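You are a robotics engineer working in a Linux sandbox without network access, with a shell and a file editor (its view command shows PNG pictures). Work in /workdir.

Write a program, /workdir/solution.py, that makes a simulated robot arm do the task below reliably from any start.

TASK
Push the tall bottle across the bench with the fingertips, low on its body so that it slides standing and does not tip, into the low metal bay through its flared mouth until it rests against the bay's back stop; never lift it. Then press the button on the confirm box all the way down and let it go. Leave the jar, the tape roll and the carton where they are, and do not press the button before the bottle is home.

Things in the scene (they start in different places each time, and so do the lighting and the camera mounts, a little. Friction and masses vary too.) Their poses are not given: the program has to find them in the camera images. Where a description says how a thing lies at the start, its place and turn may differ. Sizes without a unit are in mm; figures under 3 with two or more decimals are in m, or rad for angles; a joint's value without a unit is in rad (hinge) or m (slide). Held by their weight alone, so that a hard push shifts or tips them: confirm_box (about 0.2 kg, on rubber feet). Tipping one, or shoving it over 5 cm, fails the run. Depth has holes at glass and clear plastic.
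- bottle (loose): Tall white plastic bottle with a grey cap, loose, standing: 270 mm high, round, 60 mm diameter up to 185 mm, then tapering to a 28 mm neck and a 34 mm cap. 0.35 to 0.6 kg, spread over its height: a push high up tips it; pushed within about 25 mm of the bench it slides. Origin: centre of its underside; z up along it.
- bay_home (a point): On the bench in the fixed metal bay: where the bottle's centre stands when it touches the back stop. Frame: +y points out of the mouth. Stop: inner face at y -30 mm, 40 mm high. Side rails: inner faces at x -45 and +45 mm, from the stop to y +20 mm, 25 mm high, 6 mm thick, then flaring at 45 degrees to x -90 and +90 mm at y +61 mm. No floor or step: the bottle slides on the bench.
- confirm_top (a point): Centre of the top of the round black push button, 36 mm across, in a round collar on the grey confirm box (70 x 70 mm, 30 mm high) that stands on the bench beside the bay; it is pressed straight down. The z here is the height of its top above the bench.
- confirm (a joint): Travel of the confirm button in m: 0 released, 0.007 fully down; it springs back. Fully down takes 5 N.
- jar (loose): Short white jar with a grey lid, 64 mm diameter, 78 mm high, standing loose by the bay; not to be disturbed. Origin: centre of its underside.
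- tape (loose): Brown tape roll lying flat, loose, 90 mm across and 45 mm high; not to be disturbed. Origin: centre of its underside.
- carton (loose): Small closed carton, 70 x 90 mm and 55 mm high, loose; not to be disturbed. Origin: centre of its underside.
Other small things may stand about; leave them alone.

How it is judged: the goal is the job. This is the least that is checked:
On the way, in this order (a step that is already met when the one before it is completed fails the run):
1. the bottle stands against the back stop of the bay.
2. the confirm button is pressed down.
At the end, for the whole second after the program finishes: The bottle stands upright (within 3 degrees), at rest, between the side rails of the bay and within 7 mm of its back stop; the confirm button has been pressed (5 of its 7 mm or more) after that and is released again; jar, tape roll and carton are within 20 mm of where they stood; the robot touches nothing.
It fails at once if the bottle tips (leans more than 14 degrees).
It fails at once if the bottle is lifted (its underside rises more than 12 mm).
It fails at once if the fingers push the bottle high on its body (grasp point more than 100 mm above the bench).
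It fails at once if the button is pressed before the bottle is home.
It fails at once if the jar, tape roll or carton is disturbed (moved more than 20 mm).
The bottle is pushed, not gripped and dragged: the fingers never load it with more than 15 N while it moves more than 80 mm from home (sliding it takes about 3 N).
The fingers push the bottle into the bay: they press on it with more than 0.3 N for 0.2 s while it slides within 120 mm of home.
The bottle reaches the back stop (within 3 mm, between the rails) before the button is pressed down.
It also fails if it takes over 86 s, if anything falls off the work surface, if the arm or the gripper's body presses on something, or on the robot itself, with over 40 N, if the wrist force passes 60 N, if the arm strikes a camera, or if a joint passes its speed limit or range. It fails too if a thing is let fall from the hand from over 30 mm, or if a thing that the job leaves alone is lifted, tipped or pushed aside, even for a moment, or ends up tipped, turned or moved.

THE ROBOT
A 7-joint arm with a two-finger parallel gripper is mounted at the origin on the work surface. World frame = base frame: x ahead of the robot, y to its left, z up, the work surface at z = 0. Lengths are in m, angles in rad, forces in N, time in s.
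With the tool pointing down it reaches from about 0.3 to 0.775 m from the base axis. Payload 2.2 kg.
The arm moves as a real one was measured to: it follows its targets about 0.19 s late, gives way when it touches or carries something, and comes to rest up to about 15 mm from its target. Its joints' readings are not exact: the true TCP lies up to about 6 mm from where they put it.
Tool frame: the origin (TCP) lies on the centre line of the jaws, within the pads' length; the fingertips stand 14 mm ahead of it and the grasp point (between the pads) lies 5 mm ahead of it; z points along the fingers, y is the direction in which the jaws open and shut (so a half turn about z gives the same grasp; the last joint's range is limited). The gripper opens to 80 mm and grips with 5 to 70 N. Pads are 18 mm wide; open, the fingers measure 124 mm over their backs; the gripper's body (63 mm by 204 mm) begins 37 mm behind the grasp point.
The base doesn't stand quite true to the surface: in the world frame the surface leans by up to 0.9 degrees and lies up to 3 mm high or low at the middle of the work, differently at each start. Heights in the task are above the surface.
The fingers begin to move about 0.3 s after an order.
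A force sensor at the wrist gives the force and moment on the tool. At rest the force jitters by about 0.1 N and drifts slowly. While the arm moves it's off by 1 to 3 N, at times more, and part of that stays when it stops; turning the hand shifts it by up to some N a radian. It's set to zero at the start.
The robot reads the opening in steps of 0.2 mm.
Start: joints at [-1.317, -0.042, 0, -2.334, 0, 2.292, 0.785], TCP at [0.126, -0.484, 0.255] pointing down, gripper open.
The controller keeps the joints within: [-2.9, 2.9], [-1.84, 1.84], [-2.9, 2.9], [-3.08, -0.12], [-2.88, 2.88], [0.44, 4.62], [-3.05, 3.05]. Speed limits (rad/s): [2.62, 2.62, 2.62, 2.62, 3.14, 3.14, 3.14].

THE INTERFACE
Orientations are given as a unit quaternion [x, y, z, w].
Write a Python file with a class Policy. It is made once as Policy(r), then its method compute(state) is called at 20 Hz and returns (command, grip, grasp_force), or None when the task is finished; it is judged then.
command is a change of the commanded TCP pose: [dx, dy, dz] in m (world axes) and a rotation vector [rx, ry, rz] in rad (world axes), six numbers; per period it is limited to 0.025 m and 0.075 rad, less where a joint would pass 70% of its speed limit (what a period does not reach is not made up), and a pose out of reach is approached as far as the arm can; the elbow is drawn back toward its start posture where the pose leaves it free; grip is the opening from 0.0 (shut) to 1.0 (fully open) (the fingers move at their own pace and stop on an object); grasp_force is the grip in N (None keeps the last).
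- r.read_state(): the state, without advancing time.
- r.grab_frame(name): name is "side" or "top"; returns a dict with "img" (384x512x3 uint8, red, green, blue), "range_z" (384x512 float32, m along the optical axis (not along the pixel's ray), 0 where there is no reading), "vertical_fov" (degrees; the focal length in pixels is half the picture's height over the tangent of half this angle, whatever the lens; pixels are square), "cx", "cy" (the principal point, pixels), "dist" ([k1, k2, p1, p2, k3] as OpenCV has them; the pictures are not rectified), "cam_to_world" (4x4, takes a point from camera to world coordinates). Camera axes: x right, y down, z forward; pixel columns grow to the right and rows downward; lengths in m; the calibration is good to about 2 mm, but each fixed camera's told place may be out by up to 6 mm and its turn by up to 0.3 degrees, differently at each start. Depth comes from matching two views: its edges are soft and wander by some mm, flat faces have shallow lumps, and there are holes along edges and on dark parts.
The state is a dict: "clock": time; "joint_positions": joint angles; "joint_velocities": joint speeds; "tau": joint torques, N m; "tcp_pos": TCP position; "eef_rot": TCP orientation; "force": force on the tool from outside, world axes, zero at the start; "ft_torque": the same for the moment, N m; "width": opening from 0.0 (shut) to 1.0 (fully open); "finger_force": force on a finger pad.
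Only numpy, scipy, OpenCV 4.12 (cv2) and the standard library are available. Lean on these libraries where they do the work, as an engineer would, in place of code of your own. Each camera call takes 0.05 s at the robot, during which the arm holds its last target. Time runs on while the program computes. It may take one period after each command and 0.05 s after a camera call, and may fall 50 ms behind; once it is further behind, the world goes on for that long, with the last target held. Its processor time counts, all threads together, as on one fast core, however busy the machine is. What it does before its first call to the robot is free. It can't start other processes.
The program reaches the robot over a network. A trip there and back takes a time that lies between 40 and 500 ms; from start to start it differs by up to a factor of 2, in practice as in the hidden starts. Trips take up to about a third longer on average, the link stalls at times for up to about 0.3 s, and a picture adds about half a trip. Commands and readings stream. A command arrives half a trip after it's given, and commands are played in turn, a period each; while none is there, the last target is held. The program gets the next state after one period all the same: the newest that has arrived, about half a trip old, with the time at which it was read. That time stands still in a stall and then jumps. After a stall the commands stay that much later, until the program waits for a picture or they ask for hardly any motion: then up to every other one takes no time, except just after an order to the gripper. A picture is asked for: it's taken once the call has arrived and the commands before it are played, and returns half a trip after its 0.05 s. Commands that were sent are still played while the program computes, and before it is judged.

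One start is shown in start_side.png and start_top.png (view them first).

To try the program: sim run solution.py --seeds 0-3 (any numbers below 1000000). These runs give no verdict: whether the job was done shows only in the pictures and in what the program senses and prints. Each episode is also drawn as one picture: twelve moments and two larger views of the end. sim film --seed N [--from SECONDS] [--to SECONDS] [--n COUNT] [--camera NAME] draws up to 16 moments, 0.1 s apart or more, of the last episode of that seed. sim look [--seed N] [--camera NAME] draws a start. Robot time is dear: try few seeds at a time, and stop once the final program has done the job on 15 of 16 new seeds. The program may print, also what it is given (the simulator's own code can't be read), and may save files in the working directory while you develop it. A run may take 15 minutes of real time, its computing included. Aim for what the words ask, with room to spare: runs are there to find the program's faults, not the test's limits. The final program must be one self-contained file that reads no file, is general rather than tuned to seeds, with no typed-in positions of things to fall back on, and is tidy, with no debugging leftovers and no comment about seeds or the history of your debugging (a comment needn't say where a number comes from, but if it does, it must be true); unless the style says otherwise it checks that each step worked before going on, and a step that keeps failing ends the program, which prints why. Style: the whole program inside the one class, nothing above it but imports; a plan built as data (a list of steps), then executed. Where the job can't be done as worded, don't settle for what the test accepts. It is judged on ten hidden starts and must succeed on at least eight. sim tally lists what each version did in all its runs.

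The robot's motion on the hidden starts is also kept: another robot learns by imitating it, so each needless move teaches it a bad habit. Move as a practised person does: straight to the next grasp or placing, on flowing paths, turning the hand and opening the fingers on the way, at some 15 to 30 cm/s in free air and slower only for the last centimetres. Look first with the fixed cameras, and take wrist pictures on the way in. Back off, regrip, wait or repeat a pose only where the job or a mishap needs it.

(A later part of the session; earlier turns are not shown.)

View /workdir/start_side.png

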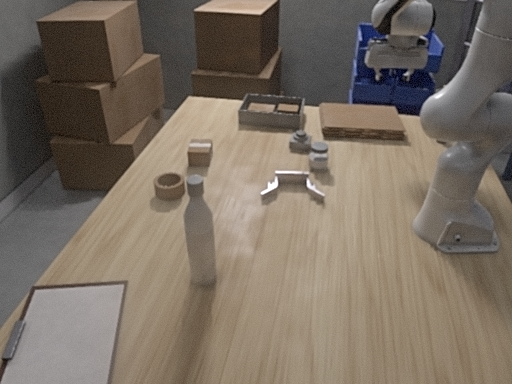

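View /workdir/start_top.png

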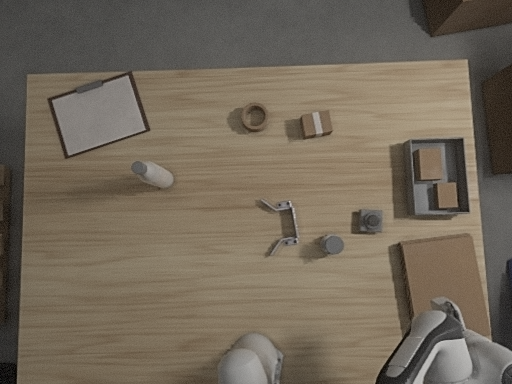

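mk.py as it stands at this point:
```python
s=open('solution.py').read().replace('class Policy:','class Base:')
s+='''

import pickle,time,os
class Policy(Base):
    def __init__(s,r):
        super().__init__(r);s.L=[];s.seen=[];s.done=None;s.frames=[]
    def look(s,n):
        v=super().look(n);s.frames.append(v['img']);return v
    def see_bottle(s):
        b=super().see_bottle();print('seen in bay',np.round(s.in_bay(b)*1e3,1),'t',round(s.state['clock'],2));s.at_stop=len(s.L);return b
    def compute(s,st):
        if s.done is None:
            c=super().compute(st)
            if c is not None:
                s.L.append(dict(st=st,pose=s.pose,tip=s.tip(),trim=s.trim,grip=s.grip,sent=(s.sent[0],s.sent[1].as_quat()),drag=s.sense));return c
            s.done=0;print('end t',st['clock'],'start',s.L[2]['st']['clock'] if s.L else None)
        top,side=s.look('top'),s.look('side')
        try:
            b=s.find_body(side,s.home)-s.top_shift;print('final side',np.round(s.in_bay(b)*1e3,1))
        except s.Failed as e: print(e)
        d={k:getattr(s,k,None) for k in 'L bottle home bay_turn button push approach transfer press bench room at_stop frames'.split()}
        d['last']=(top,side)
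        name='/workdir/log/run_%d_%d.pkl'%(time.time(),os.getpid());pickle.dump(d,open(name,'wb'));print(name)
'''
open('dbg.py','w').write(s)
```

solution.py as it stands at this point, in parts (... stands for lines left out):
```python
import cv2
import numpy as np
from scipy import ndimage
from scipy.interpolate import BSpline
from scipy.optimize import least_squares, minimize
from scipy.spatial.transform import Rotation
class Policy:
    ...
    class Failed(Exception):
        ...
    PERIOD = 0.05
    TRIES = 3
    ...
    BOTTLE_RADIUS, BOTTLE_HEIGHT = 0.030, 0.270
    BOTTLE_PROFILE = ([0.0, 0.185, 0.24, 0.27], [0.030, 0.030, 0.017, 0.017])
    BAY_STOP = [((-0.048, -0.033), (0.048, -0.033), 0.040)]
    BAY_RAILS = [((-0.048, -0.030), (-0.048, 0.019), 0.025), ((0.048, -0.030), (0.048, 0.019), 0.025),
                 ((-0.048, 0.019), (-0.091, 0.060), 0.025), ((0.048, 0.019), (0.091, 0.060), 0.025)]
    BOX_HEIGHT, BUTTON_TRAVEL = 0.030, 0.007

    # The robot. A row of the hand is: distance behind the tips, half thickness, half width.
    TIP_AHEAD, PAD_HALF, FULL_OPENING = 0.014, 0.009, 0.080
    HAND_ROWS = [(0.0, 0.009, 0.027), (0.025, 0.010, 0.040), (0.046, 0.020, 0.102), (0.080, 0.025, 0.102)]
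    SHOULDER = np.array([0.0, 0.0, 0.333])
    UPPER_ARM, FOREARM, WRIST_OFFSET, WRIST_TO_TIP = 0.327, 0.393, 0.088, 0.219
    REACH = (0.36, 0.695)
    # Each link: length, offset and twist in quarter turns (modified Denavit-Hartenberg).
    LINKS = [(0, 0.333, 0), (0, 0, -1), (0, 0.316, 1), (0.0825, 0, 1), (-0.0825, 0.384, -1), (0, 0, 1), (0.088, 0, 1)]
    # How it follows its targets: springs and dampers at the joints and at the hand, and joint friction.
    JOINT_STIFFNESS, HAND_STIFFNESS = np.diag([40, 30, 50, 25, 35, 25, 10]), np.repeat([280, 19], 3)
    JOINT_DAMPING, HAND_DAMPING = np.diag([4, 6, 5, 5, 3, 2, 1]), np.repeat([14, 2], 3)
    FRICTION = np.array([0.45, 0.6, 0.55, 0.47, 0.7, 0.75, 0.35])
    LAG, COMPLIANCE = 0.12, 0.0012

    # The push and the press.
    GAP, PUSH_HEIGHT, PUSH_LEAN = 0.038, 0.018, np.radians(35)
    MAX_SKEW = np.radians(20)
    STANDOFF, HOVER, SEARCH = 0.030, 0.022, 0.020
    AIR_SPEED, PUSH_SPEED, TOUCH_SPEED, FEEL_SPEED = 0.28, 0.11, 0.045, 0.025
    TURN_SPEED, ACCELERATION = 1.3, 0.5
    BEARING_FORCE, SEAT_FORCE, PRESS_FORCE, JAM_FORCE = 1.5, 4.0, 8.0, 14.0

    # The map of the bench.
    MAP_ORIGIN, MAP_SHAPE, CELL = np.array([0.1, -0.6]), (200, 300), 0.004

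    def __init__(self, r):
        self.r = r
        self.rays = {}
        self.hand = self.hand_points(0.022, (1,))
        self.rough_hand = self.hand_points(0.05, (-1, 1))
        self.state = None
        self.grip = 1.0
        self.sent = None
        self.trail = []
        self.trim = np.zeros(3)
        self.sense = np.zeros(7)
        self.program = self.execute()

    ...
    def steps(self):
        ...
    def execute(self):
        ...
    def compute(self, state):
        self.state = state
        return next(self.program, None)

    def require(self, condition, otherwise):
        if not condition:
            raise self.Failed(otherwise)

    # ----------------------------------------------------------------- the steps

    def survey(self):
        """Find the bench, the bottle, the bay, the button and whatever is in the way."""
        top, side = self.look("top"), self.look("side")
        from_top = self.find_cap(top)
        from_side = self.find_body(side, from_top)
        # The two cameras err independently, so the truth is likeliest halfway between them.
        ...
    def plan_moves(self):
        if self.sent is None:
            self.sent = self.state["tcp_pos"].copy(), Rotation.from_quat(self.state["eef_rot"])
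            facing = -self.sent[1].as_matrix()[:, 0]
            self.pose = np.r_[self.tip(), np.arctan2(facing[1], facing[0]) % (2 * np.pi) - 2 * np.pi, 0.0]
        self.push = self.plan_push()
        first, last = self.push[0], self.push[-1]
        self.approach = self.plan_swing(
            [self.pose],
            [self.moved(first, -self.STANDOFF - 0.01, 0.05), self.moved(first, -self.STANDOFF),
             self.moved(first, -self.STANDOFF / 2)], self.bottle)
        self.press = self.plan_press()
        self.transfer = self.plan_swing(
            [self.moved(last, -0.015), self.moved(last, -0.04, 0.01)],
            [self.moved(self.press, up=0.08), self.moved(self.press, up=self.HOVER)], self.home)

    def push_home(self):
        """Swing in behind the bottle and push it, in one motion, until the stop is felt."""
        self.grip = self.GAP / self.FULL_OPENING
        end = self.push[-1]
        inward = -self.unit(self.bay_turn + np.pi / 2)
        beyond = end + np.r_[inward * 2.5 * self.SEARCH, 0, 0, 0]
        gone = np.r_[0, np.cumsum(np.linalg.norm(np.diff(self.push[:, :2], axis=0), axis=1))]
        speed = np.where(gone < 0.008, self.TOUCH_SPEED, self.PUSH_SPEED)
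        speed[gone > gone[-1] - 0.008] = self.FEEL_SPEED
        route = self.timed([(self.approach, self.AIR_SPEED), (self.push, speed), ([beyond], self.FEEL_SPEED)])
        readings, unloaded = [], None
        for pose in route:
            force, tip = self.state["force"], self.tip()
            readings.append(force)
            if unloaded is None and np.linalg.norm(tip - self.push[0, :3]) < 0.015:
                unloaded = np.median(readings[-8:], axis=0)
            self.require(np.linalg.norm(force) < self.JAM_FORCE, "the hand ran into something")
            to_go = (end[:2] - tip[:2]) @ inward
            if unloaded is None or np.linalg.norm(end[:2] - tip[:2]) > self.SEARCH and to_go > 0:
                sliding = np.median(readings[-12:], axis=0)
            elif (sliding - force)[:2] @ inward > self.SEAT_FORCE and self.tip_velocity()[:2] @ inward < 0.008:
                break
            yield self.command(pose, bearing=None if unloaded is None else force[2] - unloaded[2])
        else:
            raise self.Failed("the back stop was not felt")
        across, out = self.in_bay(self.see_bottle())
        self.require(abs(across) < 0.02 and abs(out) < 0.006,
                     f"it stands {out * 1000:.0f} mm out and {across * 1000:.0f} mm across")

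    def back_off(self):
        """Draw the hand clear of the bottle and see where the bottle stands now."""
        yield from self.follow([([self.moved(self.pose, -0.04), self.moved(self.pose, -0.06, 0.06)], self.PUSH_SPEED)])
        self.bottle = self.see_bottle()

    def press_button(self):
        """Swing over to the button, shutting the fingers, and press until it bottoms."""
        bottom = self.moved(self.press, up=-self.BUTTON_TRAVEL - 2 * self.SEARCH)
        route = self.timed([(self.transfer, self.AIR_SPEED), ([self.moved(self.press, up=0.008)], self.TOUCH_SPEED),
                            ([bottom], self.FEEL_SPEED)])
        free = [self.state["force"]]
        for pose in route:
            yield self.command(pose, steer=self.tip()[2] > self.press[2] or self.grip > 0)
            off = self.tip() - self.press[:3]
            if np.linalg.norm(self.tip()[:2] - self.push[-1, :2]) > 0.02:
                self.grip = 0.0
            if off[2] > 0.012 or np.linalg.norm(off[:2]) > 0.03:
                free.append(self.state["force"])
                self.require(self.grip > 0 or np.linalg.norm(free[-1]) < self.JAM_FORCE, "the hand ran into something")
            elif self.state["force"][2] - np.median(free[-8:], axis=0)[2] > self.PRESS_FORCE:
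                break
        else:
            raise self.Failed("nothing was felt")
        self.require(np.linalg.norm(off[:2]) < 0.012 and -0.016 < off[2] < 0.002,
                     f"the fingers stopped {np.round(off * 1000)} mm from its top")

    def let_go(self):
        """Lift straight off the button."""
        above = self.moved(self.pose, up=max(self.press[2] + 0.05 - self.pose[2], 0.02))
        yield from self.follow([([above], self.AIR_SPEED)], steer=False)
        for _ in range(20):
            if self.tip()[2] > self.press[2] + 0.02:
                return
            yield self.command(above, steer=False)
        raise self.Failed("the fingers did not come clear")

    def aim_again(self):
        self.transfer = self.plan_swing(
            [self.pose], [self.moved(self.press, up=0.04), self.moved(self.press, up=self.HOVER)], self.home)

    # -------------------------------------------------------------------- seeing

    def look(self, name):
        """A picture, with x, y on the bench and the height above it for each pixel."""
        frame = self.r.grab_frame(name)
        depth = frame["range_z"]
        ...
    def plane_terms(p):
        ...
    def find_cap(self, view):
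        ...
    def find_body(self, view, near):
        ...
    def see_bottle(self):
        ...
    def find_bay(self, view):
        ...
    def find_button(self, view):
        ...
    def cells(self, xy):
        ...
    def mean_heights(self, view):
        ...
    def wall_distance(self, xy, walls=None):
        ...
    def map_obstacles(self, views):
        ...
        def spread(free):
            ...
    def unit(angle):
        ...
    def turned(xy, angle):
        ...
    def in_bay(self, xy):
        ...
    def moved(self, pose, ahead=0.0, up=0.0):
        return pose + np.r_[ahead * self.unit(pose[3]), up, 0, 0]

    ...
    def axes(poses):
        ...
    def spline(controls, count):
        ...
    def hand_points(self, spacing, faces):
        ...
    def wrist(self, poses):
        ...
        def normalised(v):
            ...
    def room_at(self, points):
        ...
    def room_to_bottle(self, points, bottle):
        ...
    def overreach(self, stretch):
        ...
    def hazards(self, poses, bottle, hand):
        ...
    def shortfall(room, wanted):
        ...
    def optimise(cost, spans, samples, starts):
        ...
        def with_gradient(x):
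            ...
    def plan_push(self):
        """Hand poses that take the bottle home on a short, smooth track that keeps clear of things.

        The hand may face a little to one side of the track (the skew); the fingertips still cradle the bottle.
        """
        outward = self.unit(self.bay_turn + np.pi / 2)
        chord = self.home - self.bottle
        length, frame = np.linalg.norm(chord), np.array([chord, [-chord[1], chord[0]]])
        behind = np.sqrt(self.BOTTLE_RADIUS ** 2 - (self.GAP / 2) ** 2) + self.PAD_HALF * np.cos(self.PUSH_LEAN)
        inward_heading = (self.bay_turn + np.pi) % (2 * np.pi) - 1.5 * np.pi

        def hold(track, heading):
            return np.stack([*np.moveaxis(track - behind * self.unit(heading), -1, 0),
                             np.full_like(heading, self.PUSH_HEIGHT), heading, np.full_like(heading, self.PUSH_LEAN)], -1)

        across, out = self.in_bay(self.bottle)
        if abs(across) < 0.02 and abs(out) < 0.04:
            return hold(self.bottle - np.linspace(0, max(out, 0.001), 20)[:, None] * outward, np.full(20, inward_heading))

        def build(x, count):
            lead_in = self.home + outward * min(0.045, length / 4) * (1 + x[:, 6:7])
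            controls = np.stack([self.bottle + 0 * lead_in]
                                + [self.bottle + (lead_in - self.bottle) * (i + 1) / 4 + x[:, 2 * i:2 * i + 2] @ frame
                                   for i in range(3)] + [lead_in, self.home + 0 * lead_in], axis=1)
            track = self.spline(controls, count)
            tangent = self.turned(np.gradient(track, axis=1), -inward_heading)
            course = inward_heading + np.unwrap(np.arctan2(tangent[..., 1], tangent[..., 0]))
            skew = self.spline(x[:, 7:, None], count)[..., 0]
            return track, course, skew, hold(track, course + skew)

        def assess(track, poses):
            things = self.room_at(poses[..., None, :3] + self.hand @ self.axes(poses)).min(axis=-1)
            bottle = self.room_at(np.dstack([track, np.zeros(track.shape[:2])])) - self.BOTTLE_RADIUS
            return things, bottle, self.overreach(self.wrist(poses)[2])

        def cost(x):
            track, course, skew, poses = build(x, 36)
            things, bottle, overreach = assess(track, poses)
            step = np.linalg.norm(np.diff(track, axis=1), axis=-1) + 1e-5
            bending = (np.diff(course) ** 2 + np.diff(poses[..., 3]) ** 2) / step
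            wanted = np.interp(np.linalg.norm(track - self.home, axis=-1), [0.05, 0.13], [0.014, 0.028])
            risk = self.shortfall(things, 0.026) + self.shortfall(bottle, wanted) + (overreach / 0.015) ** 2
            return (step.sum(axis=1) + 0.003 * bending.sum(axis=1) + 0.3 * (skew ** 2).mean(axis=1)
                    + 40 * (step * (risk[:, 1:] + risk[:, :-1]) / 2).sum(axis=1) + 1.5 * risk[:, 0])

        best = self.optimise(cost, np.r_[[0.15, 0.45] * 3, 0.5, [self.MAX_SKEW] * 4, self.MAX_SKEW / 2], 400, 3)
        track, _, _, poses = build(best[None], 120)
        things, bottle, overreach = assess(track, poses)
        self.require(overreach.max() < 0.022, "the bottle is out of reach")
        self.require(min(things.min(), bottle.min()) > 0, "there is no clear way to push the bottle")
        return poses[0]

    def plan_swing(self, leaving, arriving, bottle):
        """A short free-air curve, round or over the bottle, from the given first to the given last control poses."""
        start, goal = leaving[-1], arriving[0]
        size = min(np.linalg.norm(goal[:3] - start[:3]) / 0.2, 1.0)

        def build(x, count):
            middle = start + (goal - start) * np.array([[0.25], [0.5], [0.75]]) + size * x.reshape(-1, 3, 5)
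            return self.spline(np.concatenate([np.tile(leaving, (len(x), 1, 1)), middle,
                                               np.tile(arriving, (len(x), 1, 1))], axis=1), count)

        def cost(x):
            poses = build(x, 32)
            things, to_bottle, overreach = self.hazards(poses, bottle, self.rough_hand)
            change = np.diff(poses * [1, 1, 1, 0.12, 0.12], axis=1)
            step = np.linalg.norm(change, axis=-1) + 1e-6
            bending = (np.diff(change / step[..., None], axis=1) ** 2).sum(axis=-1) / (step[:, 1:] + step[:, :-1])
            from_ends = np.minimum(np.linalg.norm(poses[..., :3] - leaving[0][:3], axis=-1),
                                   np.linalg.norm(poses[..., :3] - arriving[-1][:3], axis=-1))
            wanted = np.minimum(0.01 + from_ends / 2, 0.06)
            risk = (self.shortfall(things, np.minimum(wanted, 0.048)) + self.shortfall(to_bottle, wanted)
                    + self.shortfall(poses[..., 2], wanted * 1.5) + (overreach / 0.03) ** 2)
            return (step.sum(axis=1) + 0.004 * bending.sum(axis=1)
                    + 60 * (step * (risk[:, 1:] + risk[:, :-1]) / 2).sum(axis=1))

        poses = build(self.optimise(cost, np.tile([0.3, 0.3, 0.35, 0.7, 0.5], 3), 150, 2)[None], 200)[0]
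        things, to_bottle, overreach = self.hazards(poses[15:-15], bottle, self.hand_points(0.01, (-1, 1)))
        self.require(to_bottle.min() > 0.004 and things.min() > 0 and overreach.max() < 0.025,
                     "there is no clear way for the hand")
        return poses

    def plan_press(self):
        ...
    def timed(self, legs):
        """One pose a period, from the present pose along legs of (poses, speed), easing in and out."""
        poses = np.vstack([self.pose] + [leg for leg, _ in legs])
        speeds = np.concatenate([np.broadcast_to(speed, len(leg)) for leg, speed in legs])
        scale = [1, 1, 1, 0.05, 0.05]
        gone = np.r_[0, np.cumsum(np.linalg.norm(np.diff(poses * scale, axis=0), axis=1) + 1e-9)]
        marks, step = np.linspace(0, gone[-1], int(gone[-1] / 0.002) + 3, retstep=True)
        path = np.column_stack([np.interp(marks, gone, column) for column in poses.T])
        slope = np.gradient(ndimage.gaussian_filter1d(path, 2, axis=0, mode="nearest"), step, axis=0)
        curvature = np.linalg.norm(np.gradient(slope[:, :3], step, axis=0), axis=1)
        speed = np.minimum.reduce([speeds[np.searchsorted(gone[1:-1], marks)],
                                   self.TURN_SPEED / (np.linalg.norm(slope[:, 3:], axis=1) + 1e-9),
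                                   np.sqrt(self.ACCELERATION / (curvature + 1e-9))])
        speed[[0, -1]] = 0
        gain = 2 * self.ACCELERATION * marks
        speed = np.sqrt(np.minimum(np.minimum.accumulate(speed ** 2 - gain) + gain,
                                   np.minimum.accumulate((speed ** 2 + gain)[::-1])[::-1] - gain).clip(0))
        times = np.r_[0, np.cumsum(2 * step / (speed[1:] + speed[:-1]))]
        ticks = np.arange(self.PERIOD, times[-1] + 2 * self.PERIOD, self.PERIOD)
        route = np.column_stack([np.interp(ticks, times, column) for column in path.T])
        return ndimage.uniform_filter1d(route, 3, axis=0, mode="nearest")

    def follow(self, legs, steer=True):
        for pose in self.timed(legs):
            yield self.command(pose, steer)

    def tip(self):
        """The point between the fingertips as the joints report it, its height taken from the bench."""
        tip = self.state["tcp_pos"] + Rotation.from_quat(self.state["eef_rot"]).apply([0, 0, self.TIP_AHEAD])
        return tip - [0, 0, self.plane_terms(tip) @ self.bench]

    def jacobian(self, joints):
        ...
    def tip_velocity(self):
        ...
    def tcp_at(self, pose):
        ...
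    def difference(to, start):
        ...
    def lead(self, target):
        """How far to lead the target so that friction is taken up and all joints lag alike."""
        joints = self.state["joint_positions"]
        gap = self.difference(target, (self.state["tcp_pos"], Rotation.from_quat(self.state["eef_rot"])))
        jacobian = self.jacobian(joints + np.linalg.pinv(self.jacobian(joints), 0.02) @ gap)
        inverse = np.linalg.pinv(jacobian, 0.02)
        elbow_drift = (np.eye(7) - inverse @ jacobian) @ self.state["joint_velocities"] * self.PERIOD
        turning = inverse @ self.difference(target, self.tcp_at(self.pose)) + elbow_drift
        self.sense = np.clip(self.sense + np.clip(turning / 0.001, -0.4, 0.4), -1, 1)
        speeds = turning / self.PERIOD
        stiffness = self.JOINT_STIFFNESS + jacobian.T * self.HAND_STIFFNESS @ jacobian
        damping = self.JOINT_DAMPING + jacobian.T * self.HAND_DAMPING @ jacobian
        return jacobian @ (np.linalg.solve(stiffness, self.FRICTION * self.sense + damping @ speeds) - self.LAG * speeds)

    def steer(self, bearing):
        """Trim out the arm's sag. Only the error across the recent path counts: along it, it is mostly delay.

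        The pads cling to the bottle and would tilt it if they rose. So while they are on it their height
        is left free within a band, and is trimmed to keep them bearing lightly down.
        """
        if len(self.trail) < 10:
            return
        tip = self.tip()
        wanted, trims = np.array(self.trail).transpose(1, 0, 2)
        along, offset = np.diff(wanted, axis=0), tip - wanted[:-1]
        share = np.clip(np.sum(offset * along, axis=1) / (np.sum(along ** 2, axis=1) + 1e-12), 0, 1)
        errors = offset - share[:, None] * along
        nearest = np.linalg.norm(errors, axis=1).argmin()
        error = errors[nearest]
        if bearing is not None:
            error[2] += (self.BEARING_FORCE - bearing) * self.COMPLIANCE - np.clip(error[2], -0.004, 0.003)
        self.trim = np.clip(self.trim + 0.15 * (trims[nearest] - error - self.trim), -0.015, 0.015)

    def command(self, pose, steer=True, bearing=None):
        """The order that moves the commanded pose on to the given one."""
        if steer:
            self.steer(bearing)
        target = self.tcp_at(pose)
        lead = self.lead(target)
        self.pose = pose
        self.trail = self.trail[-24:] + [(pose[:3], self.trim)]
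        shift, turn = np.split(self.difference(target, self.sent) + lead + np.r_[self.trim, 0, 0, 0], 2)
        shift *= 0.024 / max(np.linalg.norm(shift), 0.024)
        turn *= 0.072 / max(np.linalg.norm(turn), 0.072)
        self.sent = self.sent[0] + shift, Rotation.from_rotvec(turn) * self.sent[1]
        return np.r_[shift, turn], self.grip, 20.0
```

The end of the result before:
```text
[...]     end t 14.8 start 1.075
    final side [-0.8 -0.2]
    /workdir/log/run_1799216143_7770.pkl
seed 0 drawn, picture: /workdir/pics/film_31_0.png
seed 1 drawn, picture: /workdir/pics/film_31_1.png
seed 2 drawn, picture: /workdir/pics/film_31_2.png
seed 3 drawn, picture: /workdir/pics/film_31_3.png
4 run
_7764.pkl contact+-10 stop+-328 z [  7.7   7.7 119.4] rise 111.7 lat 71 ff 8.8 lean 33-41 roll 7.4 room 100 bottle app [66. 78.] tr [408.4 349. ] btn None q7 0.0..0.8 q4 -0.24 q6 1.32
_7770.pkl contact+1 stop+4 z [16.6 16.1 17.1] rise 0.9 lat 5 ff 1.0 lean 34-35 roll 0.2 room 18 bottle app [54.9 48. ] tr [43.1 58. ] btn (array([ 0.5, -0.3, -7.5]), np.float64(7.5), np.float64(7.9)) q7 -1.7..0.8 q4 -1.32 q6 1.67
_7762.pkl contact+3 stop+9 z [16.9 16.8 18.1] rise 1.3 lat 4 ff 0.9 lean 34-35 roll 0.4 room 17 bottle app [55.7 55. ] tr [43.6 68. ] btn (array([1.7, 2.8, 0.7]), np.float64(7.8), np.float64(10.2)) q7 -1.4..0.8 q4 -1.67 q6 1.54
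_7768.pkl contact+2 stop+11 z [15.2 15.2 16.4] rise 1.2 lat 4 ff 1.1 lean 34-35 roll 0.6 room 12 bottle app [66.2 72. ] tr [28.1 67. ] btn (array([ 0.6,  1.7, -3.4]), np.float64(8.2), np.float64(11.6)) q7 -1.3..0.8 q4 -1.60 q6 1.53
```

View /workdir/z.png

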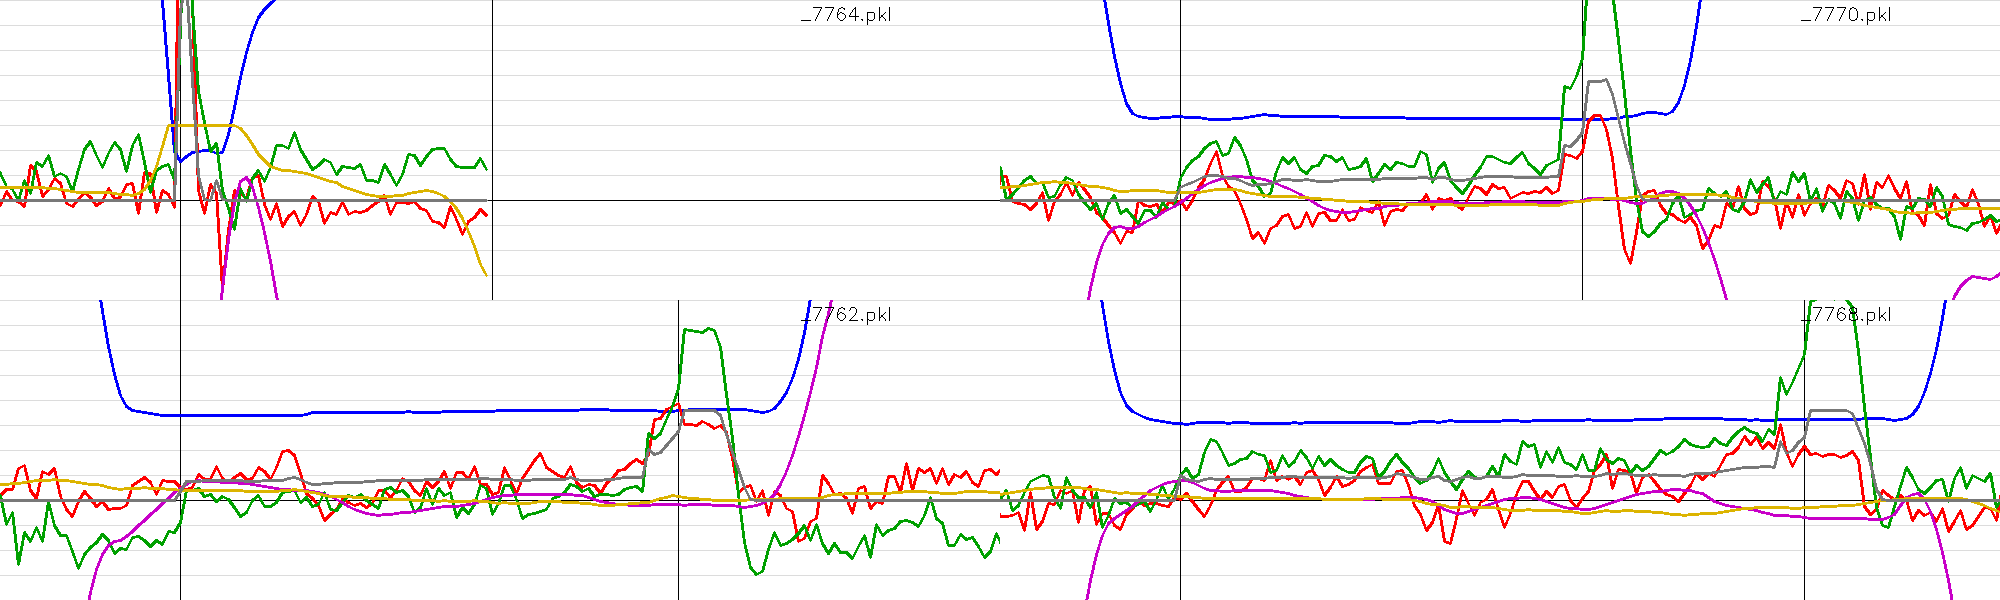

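```bash
cd /workdir; python3 - <<'E'
import pickle,glob,numpy as np,kin
from solution import Policy
np.set_printoptions(suppress=True,linewidth=220,precision=2)
d=pickle.load(open(glob.glob('log/run*7764*')[0],'rb'));p=Policy(None);L=d['L']
print(d['bottle'],d['home'],d['push'][0])
for i in range(50,115,2):
    l=L[i];q=l['st']['joint_positions'];Ts=kin.fk(q)[1]
    print(i,l['pose'][:3]*1e3,np.degrees(l['pose'][3:]).round(),'str %.3f'%p.wrist(l['pose'])[2],'real %.3f'%np.linalg.norm(Ts[4][:3,3]-[0,0,.333]),q,(l['tip']*1e3).round(),((l['sent'][0]-l['pose'][:3])*1e3).round())
E
```

```text
[0.65 0.16] [ 0.51 -0.14] [ 0.66  0.19  0.02 -1.94  0.61]
50 [405.44  69.86 140.77] [-155.   15.] str 0.385 real 0.367 [-0.53 -0.05  0.48 -2.55 -0.05  2.16  0.64] [368. -27. 154.] [ 7. -8. 10.]
52 [413.34  96.1  137.  ] [-150.   14.] str 0.392 real 0.371 [-0.47 -0.02  0.49 -2.54 -0.06  2.19  0.64] [379.  -3. 151.] [ 8. -7.  9.]
54 [420.93 122.43 133.21] [-145.   13.] str 0.399 real 0.375 [-0.43  0.    0.51 -2.53 -0.08  2.22  0.63] [389.  23. 147.] [ 8. -7.  9.]
56 [428.45 148.77 129.36] [-140.   11.] str 0.409 real 0.381 [-0.38  0.03  0.52 -2.51 -0.1   2.25  0.62] [398.  48. 143.] [ 8. -6.  9.]
58 [436.2  175.04 125.39] [-135.   10.] str 0.419 real 0.387 [-0.33  0.06  0.53 -2.49 -0.12  2.28  0.62] [406.  74. 140.] [ 9. -7.  8.]
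60 [444.65 201.06 121.23] [-131.    9.] str 0.432 real 0.394 [-0.28  0.1   0.53 -2.46 -0.15  2.31  0.61] [415. 100. 136.] [10. -6.  7.]
62 [454.52 226.42 116.74] [-126.    8.] str 0.448 real 0.403 [-0.23  0.14  0.53 -2.43 -0.18  2.33  0.6 ] [422. 126. 132.] [10. -5.  6.]
64 [466.14 248.81 112.07] [-122.    8.] str 0.467 real 0.412 [-0.18  0.17  0.53 -2.4  -0.21  2.35  0.59] [430. 150. 129.] [ 9. -3.  7.]
66 [478.92 265.19 107.68] [-118.    8.] str 0.486 real 0.425 [-0.14  0.22  0.53 -2.36 -0.24  2.37  0.57] [438. 179. 125.] [8. 1. 8.]
68 [493.19 275.83 103.46] [-116.    9.] str 0.506 real 0.440 [-0.09  0.27  0.52 -2.3  -0.28  2.37  0.55] [447. 205. 121.] [7. 4. 8.]
70 [510.   281.93  98.99] [-113.   11.] str 0.528 real 0.457 [-0.03  0.33  0.51 -2.24 -0.31  2.37  0.53] [458. 230. 117.] [7. 7. 7.]
72 [530.17 283.49  93.94] [-112.   13.] str 0.554 real 0.476 [ 0.02  0.38  0.49 -2.17 -0.34  2.36  0.51] [469. 253. 113.] [ 7. 11.  5.]
74 [554.11 279.98  87.97] [-111.   16.] str 0.582 real 0.496 [ 0.07  0.44  0.46 -2.1  -0.36  2.33  0.48] [481. 269. 108.] [ 8. 15.  4.]
76 [579.5  271.83  81.24] [-110.   20.] str 0.612 real 0.517 [ 0.12  0.49  0.43 -2.01 -0.38  2.28  0.45] [496. 279. 103.] [ 9. 18.  3.]
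78 [603.84 260.72  73.85] [-110.   24.] str 0.640 real 0.541 [ 0.16  0.55  0.39 -1.92 -0.4   2.22  0.42] [514. 285.  99.] [10. 20.  3.]
80 [626.57 248.04  65.03] [-110.   28.] str 0.666 real 0.568 [ 0.21  0.62  0.35 -1.8  -0.41  2.14  0.39] [537. 285.  94.] [11. 20.  2.]
82 [645.32 236.09  54.3 ] [-111.   31.] str 0.687 real 0.596 [ 0.25  0.7   0.3  -1.66 -0.42  2.05  0.35] [561. 279.  87.] [11. 19.  4.]
84 [657.94 226.33  42.3 ] [-111.   33.] str 0.702 real 0.622 [ 0.29  0.79  0.25 -1.52 -0.43  1.94  0.31] [579. 267.  75.] [10. 17.  8.]
86 [664.29 218.26  30.72] [-111.   34.] str 0.710 real 0.644 [ 0.33  0.9   0.21 -1.4  -0.45  1.84  0.27] [589. 251.  53.] [10. 16. 16.]
88 [665.32 211.01  22.14] [-111.   35.] str 0.710 real 0.662 [ 0.35  1.01  0.18 -1.27 -0.46  1.75  0.23] [593. 234.  25.] [11. 17. 26.]
90 [665.11 208.94  19.68] [-111.   35.] str 0.710 real 0.679 [ 0.37  1.11  0.15 -1.14 -0.46  1.65  0.2 ] [595. 223.   8.] [20. 15. 20.]
92 [666.74 213.12  19.68] [-111.   35.] str 0.713 real 0.692 [ 0.4   1.17  0.12 -1.03 -0.46  1.55  0.18] [599. 222.   9.] [21. 17. 19.]
94 [670.14 221.83  19.68] [-111.   35.] str 0.719 real 0.701 [ 0.42  1.23  0.09 -0.92 -0.46  1.53  0.16] [619. 218.  10.] [23. 11. 18.]
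96 [674.11 232.03  19.68] [-111.   35.] str 0.727 real 0.709 [ 0.43  1.28  0.04 -0.81 -0.43  1.52  0.12] [636. 207.   9.] [22. 10. 19.]
98 [677.6  240.99  19.84] [-111.   35.] str 0.734 real 0.715 [ 0.43  1.34 -0.02 -0.69 -0.37  1.51  0.1 ] [656. 200.  13.] [22. 13. 18.]
100 [679.48 245.82  23.66] [-111.   35.] str 0.738 real 0.718 [ 0.44  1.37 -0.07 -0.61 -0.32  1.51  0.08] [672. 202.  24.] [16. 16. 17.]
102 [680.64 248.8   32.8 ] [-111.   35.] str 0.739 real 0.719 [ 0.46  1.38 -0.11 -0.56 -0.28  1.51  0.07] [678. 212.  34.] [ 8. 15. 13.]
104 [681.9  252.04  43.22] [-111.   35.] str 0.740 real 0.719 [ 0.49  1.39 -0.17 -0.54 -0.22  1.5   0.06] [675. 225.  38.] [ 3. 13. 10.]
106 [683.16 255.28  53.66] [-111.   35.] str 0.742 real 0.719 [ 0.52  1.4  -0.18 -0.51 -0.21  1.47  0.06] [669. 238.  40.] [1. 9. 7.]
108 [684.43 258.52  64.07] [-111.   35.] str 0.744 real 0.719 [ 0.53  1.43 -0.18 -0.44 -0.21  1.42  0.06] [661. 248.  44.] [0. 3. 6.]
110 [685.53 261.35  73.21] [-111.   35.] str 0.746 real 0.718 [ 0.53  1.47 -0.18 -0.36 -0.21  1.37  0.06] [657. 252.  49.] [8. 5. 7.]
112 [686.14 262.91  78.23] [-111.   35.] str 0.747 real 0.716 [ 0.52  1.51 -0.18 -0.29 -0.22  1.33  0.05] [656. 253.  55.] [13.  7.  9.]
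114 [686.31 263.34  79.61] [-111.   35.] str 0.747 real 0.715 [ 0.52  1.52 -0.18 -0.24 -0.22  1.32  0.05] [659. 252.  61.] [16.  7. 11.]
```

```bash
cd /workdir; cat > mom.py <<'E'
import pickle,glob,numpy as np,sys
from scipy.spatial.transform import Rotation as Ro
np.set_printoptions(suppress=True,linewidth=220,precision=2)
for f in sorted(glob.glob('log/run*'))[-int(sys.argv[1]):]:
    d=pickle.load(open(f,'rb'));L=d['L'];n=d['at_stop']
    if not n or len(L)<n+60:continue
    g=lambda k,a,b:np.mean([l['st'][k] for l in L[a:b]],0)
    ff=np.array([l['st']['finger_force'] for l in L]);m=n+30+ff[n+30:].argmax()
    for name,a,b in(('stop',(n+1,n+4),(n+14,n+17)),('stop-slide',(n+1,n+4),(n-18,n-9)),('press',(m-1,m+1),(m-30,m-22))):
        R=Ro.from_quat(L[a[0]]['st']['eef_rot']).inv();F=R.apply(g('force',*a)-g('force',*b));M=R.apply(g('ft_torque',*a)-g('ft_torque',*b))
        print(f[-9:],name,'F',F,'M',M,'z at x=0: %.1f  at x=-9: %.1f  at x=-20: %.1f'%tuple(1e3*(M[1]+x*F[2])/F[0] for x in(0,-.009,-.02)),'ff %.1f w %.1f'%(g('finger_force',*a),80*g('width',*a)))
E
python3 mom.py 5; sim film --seed 3 --from 6 --to 8.5 --n 4 --camera top
```

```text
_6868.pkl stop F [  4.17  -2.55 -10.21] M [0.84 0.87 0.06] z at x=0: 207.9  at x=-9: 230.0  at x=-20: 256.9 ff 4.4 w 38.0
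_6868.pkl stop-slide F [ 2.96 -3.22 -6.63] M [0.84 0.62 0.08] z at x=0: 210.2  at x=-9: 230.3  at x=-20: 255.0 ff 4.4 w 38.0
_6868.pkl press F [ 5.41 -2.42 -9.54] M [0.54 1.14 0.01] z at x=0: 210.9  at x=-9: 226.8  at x=-20: 246.2 ff 5.5 w 0.4
_7770.pkl stop F [ 5.77 -4.18 -8.59] M [0.99 1.18 0.07] z at x=0: 204.2  at x=-9: 217.6  at x=-20: 233.9 ff 4.7 w 38.0
_7770.pkl stop-slide F [ 4.82 -3.69 -6.75] M [0.94 0.95 0.07] z at x=0: 196.9  at x=-9: 209.5  at x=-20: 224.9 ff 4.7 w 38.0
_7770.pkl press F [ 3.01 -1.84 -5.97] M [ 0.36  0.59 -0.  ] z at x=0: 194.1  at x=-9: 212.0  at x=-20: 233.7 ff 3.3 w 0.4
_7762.pkl stop F [ 5.69 -0.58 -7.42] M [0.39 1.21 0.06] z at x=0: 212.5  at x=-9: 224.3  at x=-20: 238.6 ff 3.6 w 38.0
_7762.pkl stop-slide F [ 4.14 -1.29 -5.53] M [0.4  0.88 0.07] z at x=0: 212.1  at x=-9: 224.1  at x=-20: 238.8 ff 3.6 w 38.0
_7762.pkl press F [ 5.63 -2.91 -8.92] M [ 0.65  1.2  -0.  ] z at x=0: 213.9  at x=-9: 228.2  at x=-20: 245.6 ff 5.3 w 0.4
_7768.pkl stop F [ 5.94  1.15 -5.97] M [-0.28  1.18 -0.04] z at x=0: 198.6  at x=-9: 207.6  at x=-20: 218.7 ff 3.6 w 38.0
_7768.pkl stop-slide F [ 4.39  1.51 -3.27] M [-0.26  0.93 -0.02] z at x=0: 211.3  at x=-9: 218.0  at x=-20: 226.2 ff 3.6 w 38.0
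_7768.pkl press F [  4.65  -3.96 -10.2 ] M [0.86 0.99 0.  ] z at x=0: 212.6  at x=-9: 232.4  at x=-20: 256.5 ff 5.7 w 0.4
picture: /workdir/pics/part_1_3.png
```

View /workdir/pics/part_1_3.png

```bash
cd /workdir; python3 - <<'E'
s=open('solution.py').read()
def rep(a,b):
    global s
    assert s.count(a)==1,a
    s=s.replace(a,b)
def between(a,b,new):
    global s
    i=s.index(a);j=s.index(b,i) if b else len(s);s=s[:i]+new+s[j:]
rep("REACH = (0.36, 0.695)","REACH = (0.36, 0.688)")
rep("0.038, 0.018, np.radians(35)","0.036, 0.018, np.radians(36)")
rep("TURN_SPEED, ACCELERATION = 1.3, 0.5","TURN_SPEED, ELBOW_SPEED, ACCELERATION = 1.15, 0.75, 0.5")
rep("TIP_AHEAD, PAD_HALF, FULL_OPENING = 0.014, 0.009, 0.080","TIP_AHEAD, PAD_HALF, TIP_ROUNDING, FULL_OPENING = 0.014, 0.009, 0.004, 0.080")
rep("        behind = np.sqrt(self.BOTTLE_RADIUS ** 2 - (self.GAP / 2) ** 2) + self.PAD_HALF * np.cos(self.PUSH_LEAN)\n",
"        behind = (np.sqrt(self.BOTTLE_RADIUS ** 2 - (self.GAP / 2) ** 2)\n                  + self.PAD_HALF * np.cos(self.PUSH_LEAN) - self.TIP_ROUNDING)\n")
rep("STANDOFF, HOVER, SEARCH = 0.030,","STANDOFF, HOVER, SEARCH = 0.032,")
rep("        self.sense = np.zeros(7)\n","        self.stray = 0.0\n        self.sense = np.zeros(7)\n")
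rep('''        return pose + np.r_[ahead * self.unit(pose[3]), up, 0, 0]''','''        pose = pose + [0, 0, up, 0, 0]
        pose[..., :2] += ahead * self.unit(pose[..., 3])
        return pose''')
rep('''            things = self.room_at(poses[..., None, :3] + self.hand''','''            poses = np.concatenate([self.moved(poses[:, :1], -self.STANDOFF), poses[:, 1:]], axis=1)
            things = self.room_at(poses[..., None, :3] + self.hand''')
rep("overreach.max() < 0.022","overreach.max() < 0.024")
rep("overreach.max() < 0.025","overreach.max() < 0.027")
rep("(overreach / 0.03) ** 2","(overreach / 0.02) ** 2")
rep('''        curvature = np''','''        stretch = np.minimum(self.wrist(path)[2], self.UPPER_ARM + self.FOREARM - 0.002)
        elbow = np.arccos((self.UPPER_ARM ** 2 + self.FOREARM ** 2 - stretch ** 2) / (2 * self.UPPER_ARM * self.FOREARM))
        curvature = np''')
rep('''                                   np.sqrt(self.ACC''','''                                   self.ELBOW_SPEED / (abs(np.gradient(elbow, step)) + 1e-9),
                                   np.sqrt(self.ACC''')
rep("self.trail[-24:]","self.trail[-35:]")
rep("        error = errors[nearest]\n","        error = errors[nearest]\n        self.stray = np.linalg.norm(error)\n")
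rep('''            self.require(np.linalg.norm(force) < self.JAM_FORCE, "the hand ran into something")
''','''            self.require_free()
''')
rep('''    # ----------------------------------------------------------------- the steps
''','''    def require_free(self):
        self.require(np.linalg.norm(self.state["force"]) < self.JAM_FORCE, "the hand ran into something")
        self.require(self.stray < 0.025, "the arm left its path")

    # ----------------------------------------------------------------- the steps
''')
between("    def back_off","    def let_go",'''    def back_off(self):
        """Draw the hand clear of the bottle, let it settle, and see where the bottle stands now."""
        start = np.r_[self.tip(), self.pose[3:]]
        clear = self.moved(start, -self.STANDOFF, 0.05)
        yield from self.follow([([self.moved(start, -self.STANDOFF / 2, 0.003), clear], self.PUSH_SPEED)], steer=False)
        for _ in range(12):
            yield self.command(clear, steer=False)
        # If the controller dropped some of the orders, its target is no longer where it is thought to be.
        missing = self.difference(self.tcp(), self.tcp_at(clear))
        if np.linalg.norm(missing[:3]) > 0.015:
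            self.sent = self.sent[0] + missing[:3], Rotation.from_rotvec(missing[3:]) * self.sent[1]
            self.pose = np.r_[self.tip(), clear[3:]]
        self.trail, self.stray = [], 0.0
        self.bottle = self.see_bottle()

    def press_button(self):
        """Swing over to the button, shutting the fingers on the way, and press until it bottoms."""
        route = self.timed([(self.transfer, self.AIR_SPEED), ([self.moved(self.press, up=0.006)], self.TOUCH_SPEED),
                            ([self.moved(self.press, up=-3 * self.SEARCH)], self.FEEL_SPEED)])
        readings, descent = [], []
        for pose in route:
            tip, force = self.tip(), self.state["force"][2]
            off = tip - self.press[:3]
            if np.linalg.norm(tip[:2] - self.push[-1, :2]) > 0.02:
                self.grip = 0.0
            if off[2] > 0.012 or np.linalg.norm(off[:2]) > 0.03:
                readings.append(force)
                if self.grip == 0:
                    self.require_free()
            else:
                descent.append((force - np.median(readings[-8:] or force), off[2]))
                self.require(off[2] > -1.25 * self.SEARCH, "the fingers missed it")
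                if descent[-1][0] > self.PRESS_FORCE:
                    break
            yield self.command(pose, steer=not descent or off[2] > 0)
        else:
            raise self.Failed("nothing was felt")
        travel = min([height for load, height in descent if load < 1.2], default=0.012) - off[2]
        self.require(travel > 0.0045, f"it gave only {travel * 1000:.1f} mm")

''')
rep('''            self.sent = self.state["tcp_pos"].copy(), Rotation.from_quat(self.state["eef_rot"])''','''            self.sent = self.tcp()''')
rep('''(self.state["tcp_pos"], Rotation.from_quat(self.state["eef_rot"])))''','''self.tcp())''')
rep('''    def tip(self):''','''    def tcp(self):
        return np.array(self.state["tcp_pos"]), Rotation.from_quat(self.state["eef_rot"])

    def tip(self):''')
rep('''        tip = self.state["tcp_pos"] + Rotation.from_quat(self.state["eef_rot"]).apply([0, 0, self.TIP_AHEAD])
''','''        position, rotation = self.tcp()
        tip = position + rotation.apply([0, 0, self.TIP_AHEAD])
''')
open('solution.py','w').write(s)
E
export OMP_NUM_THREADS=1 OPENBLAS_NUM_THREADS=1; python3 off.py | grep -v bottle; python3 mk.py; sim run dbg.py --seeds 1,12,14,19; python3 plot.py 4
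```

View /workdir/z.png

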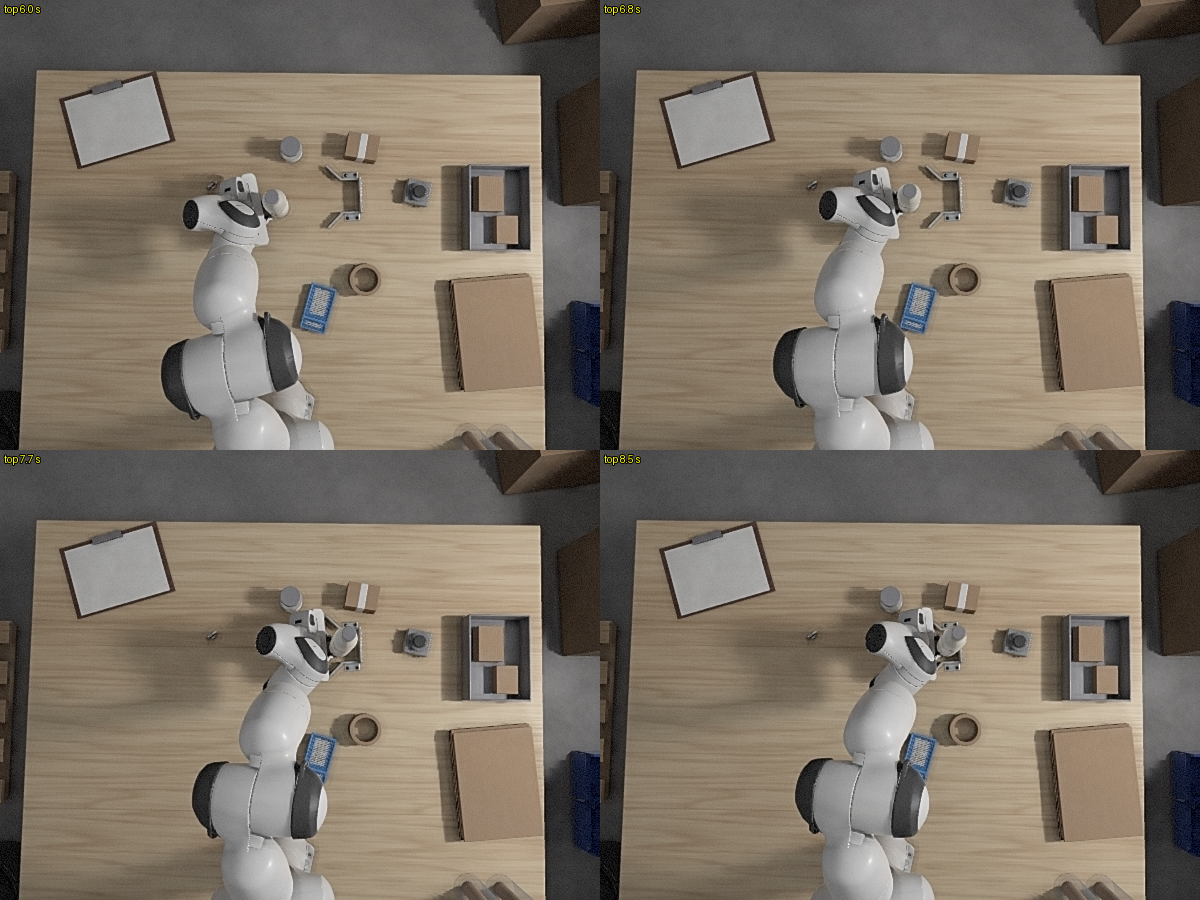

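```text
      push room 24 ov 0 head -86..-76 | app L0.91 zmax 0.26 th 45 b 25 ov 0 | tr L0.66 zmax 0.28 th 60 b 46 ov 0 press [-86.1 -15. ] t 1.08
      push room 24 ov 0 head -125..-72 | app L1.08 zmax 0.24 th 100 b 24 ov 0 | tr L0.77 zmax 0.31 th 100 b 52 ov 0 press [-72.4   0. ] t 1.10
      push room 23 ov 0 head -108..-68 | app L1.03 zmax 0.31 th 89 b 25 ov 0 | tr L0.67 zmax 0.32 th 87 b 41 ov 0 press [-108.3  -25. ] t 0.94
      push room 14 ov 0 head -94..-58 | app L1.18 zmax 0.35 th 100 b 26 ov 1 | tr L0.69 zmax 0.23 th 80 b 43 ov 0 press [-94.3 -20. ] t 1.14
      push room 23 ov 0 head -97..-87 | app L1.13 zmax 0.34 th 54 b 24 ov 0 | tr L0.71 zmax 0.29 th 100 b 45 ov 0 press [-97.3   0. ] t 0.77
      push room 20 ov 0 head -101..-50 | app L0.96 zmax 0.24 th 100 b 25 ov 0 | tr L0.61 zmax 0.16 th 43 b 38 ov 0 press [-100.9    0. ] t 1.03
      push room 22 ov 0 head -136..-104 | app L1.01 zmax 0.25 th 100 b 24 ov 1 | tr L0.68 zmax 0.29 th 67 b 42 ov 0 press [-103.8    0. ] t 1.24
      push room 22 ov 0 head -96..-91 | app L1.13 zmax 0.34 th 48 b 24 ov 0 | tr L0.65 zmax 0.29 th 61 b 37 ov 0 press [-94.8 -15. ] t 0.90
      push room 24 ov 0 head -101..-83 | app L1.24 zmax 0.32 th 100 b 25 ov 1 | tr L0.71 zmax 0.30 th 100 b 44 ov 0 press [-101.3  -10. ] t 0.97
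      push room 22 ov 0 head -102..-89 | app L1.07 zmax 0.24 th 100 b 25 ov 0 | tr L0.69 zmax 0.29 th 94 b 45 ov 0 press [-102.4  -20. ] t 1.01
      push room 25 ov 0 head -96..-80 | app L1.18 zmax 0.30 th 100 b 24 ov 0 | tr L0.69 zmax 0.33 th 100 b 45 ov 0 press [-79.7 -25. ] t 0.91
      push room 23 ov 0 head -114..-83 | app L1.14 zmax 0.23 th 100 b 24 ov 1 | tr L0.65 zmax 0.20 th 48 b 38 ov 0 press [-82.5   0. ] t 0.97
      push room 19 ov 1 head -129..-65 | app L1.13 zmax 0.24 th 92 b 25 ov 0 | tr L0.60 zmax 0.17 th 53 b 41 ov 0 press [-105.    0.] t 1.14
      push room 24 ov 0 head -105..-86 | app L1.26 zmax 0.36 th 100 b 25 ov 0 | tr L0.67 zmax 0.21 th 100 b 48 ov 0 press [-95.3   0. ] t 0.87
      push room 18 ov 0 head -106..-52 | app L1.09 zmax 0.24 th 100 b 25 ov 0 | tr L0.67 zmax 0.29 th 100 b 45 ov 0 press [-92.1   0. ] t 1.10
      push room 24 ov 0 head -99..-76 | app L1.12 zmax 0.24 th 92 b 24 ov 0 | tr L0.59 zmax 0.19 th 54 b 41 ov 0 press [-75.5 -10. ] t 1.09
      push room 25 ov 0 head -97..-95 | app L1.25 zmax 0.34 th 100 b 25 ov 0 | tr L0.67 zmax 0.29 th 98 b 44 ov 0 press [-95.1 -15. ] t 0.83
      push room 18 ov 0 head -95..-35 | app L1.07 zmax 0.32 th 100 b 26 ov 0 | tr L0.68 zmax 0.18 th 51 b 40 ov 0 press [-95.1   0. ] t 1.11
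      push room 19 ov 0 head -104..-56 | app L0.97 zmax 0.26 th 99 b 26 ov 0 | tr L0.69 zmax 0.18 th 48 b 40 ov 0 press [-104.4    0. ] t 1.09
      push room 26 ov 0 head -133..-107 | app L0.97 zmax 0.25 th 26 b 24 ov 0 | tr L0.51 zmax 0.16 th 48 b 38 ov 0 press [-107.    0.] t 1.07
      push room 23 ov 0 head -85..-72 | app L1.10 zmax 0.36 th 100 b 25 ov 0 | tr L0.71 zmax 0.29 th 100 b 46 ov 0 press [-94.9   0. ] t 0.82
      push room 24 ov 0 head -113..-86 | app L1.09 zmax 0.23 th 100 b 24 ov 0 | tr L0.67 zmax 0.28 th 100 b 44 ov 0 press [-92.9 -15. ] t 1.12
      push room 24 ov 0 head -85..-73 | app L1.14 zmax 0.34 th 100 b 25 ov 0 | tr L0.64 zmax 0.28 th 73 b 42 ov 0 press [-85.4 -25. ] t 0.89
      push room 20 ov 0 head -108..-71 | app L1.10 zmax 0.24 th 99 b 24 ov 0 | tr L0.65 zmax 0.18 th 51 b 38 ov 0 press [-96.3 -10. ] t 1.15
seed 1: ran (18.53 s, 0.84 s of it while the program computed)
  peaks (forces smoothed over 0.04 s; joint_speed as a share of its limit): {'wrist_N': 16.06, 'joint_speed': 0.38}
  printed:
    seen in bay [-0.8  4.1] t 10.66
    The bottle is home and the button was pressed and released.
    end t 16.7667 start 1.3083
    final side [-6.   2.7]
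    /workdir/log/run_1799216342_11489.pkl
seed 12: ran (20.55 s, 0.86 s of it while the program computed)
  peaks (forces smoothed over 0.04 s; joint_speed as a share of its limit): {'wrist_N': 13.41, 'joint_speed': 0.38}
  printed:
    seen in bay [-4.3 -0.9] t 12.61
    The bottle is home and the button was pressed and released.
    end t 18.6667 start 1.4
    final side [-1.5 -5.3]
    /workdir/log/run_1799216344_11488.pkl
seed 14: ran (18.35 s, 0.76 s of it while the program computed)
  peaks (forces smoothed over 0.04 s; joint_speed as a share of its limit): {'wrist_N': 10.89, 'joint_speed': 0.53}
  printed:
    seen in bay [-0.2 -0.1] t 10.36
    The bottle is home and the button was pressed and released.
    end t 16.4667 start 1.3083
    final side [-4.2 -3.1]
    /workdir/log/run_1799216340_11491.pkl
seed 19: ran (16.95 s, 0.82 s of it while the program computed)
  peaks (forces smoothed over 0.04 s; joint_speed as a share of its limit): {'wrist_N': 13.21, 'joint_speed': 0.38}
  printed:
    seen in bay [-2.8 -2.6] t 9.15
    The bottle is home and the button was pressed and released.
    end t 15.2417 start 1.25
    final side [-0.3 -4. ]
    /workdir/log/run_1799216342_11493.pkl
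seed 1 drawn, picture: /workdir/pics/film_35_1.png
seed 12 drawn, picture: /workdir/pics/film_35_12.png
seed 14 drawn, picture: /workdir/pics/film_35_14.png
seed 19 drawn, picture: /workdir/pics/film_35_19.png
4 run
11491.pkl contact+2 stop+6 z [14.4 13.2 14.7] rise 0.3 lat 3 ff 0.7 lean 35-36 roll 0.4 room 17 bottle app [53. 72.] tr [35. 62.] btn (array([ 0.2,  1.1, -5.4]), np.float64(7.9), np.float64(9.7)) q7 -1.6..0.8 q4 -1.14 q6 1.80
11489.pkl contact+0 stop+3 z [15.1 13.6 15.4] rise 0.5 lat 3 ff 1.2 lean 35-36 roll 0.7 room 18 bottle app [56.7 60. ] tr [39.3 77. ] btn (array([1.6, 2.4, 1.4]), np.float64(6.6), np.float64(14.4)) q7 -2.0..0.8 q4 -1.17 q6 1.68
11493.pkl contact+-0 stop+11 z [18.  16.1 19.1] rise 1.2 lat 3 ff 1.0 lean 35-36 roll 0.6 room 16 bottle app [56.2 51. ] tr [34.2 55. ] btn (array([ 1.3,  3.6, -2. ]), np.float64(7.6), np.float64(12.0)) q7 -1.0..0.8 q4 -1.77 q6 1.74
11488.pkl contact+4 stop+9 z [17.9 17.  18.6] rise 0.8 lat 3 ff 1.3 lean 35-36 roll 0.9 room 16 bottle app [48.9 83. ] tr [26.5 68. ] btn (array([-0.1,  1.8, -3.8]), np.float64(7.0), np.float64(12.4)) q7 -1.2..0.8 q4 -1.07 q6 1.80
```

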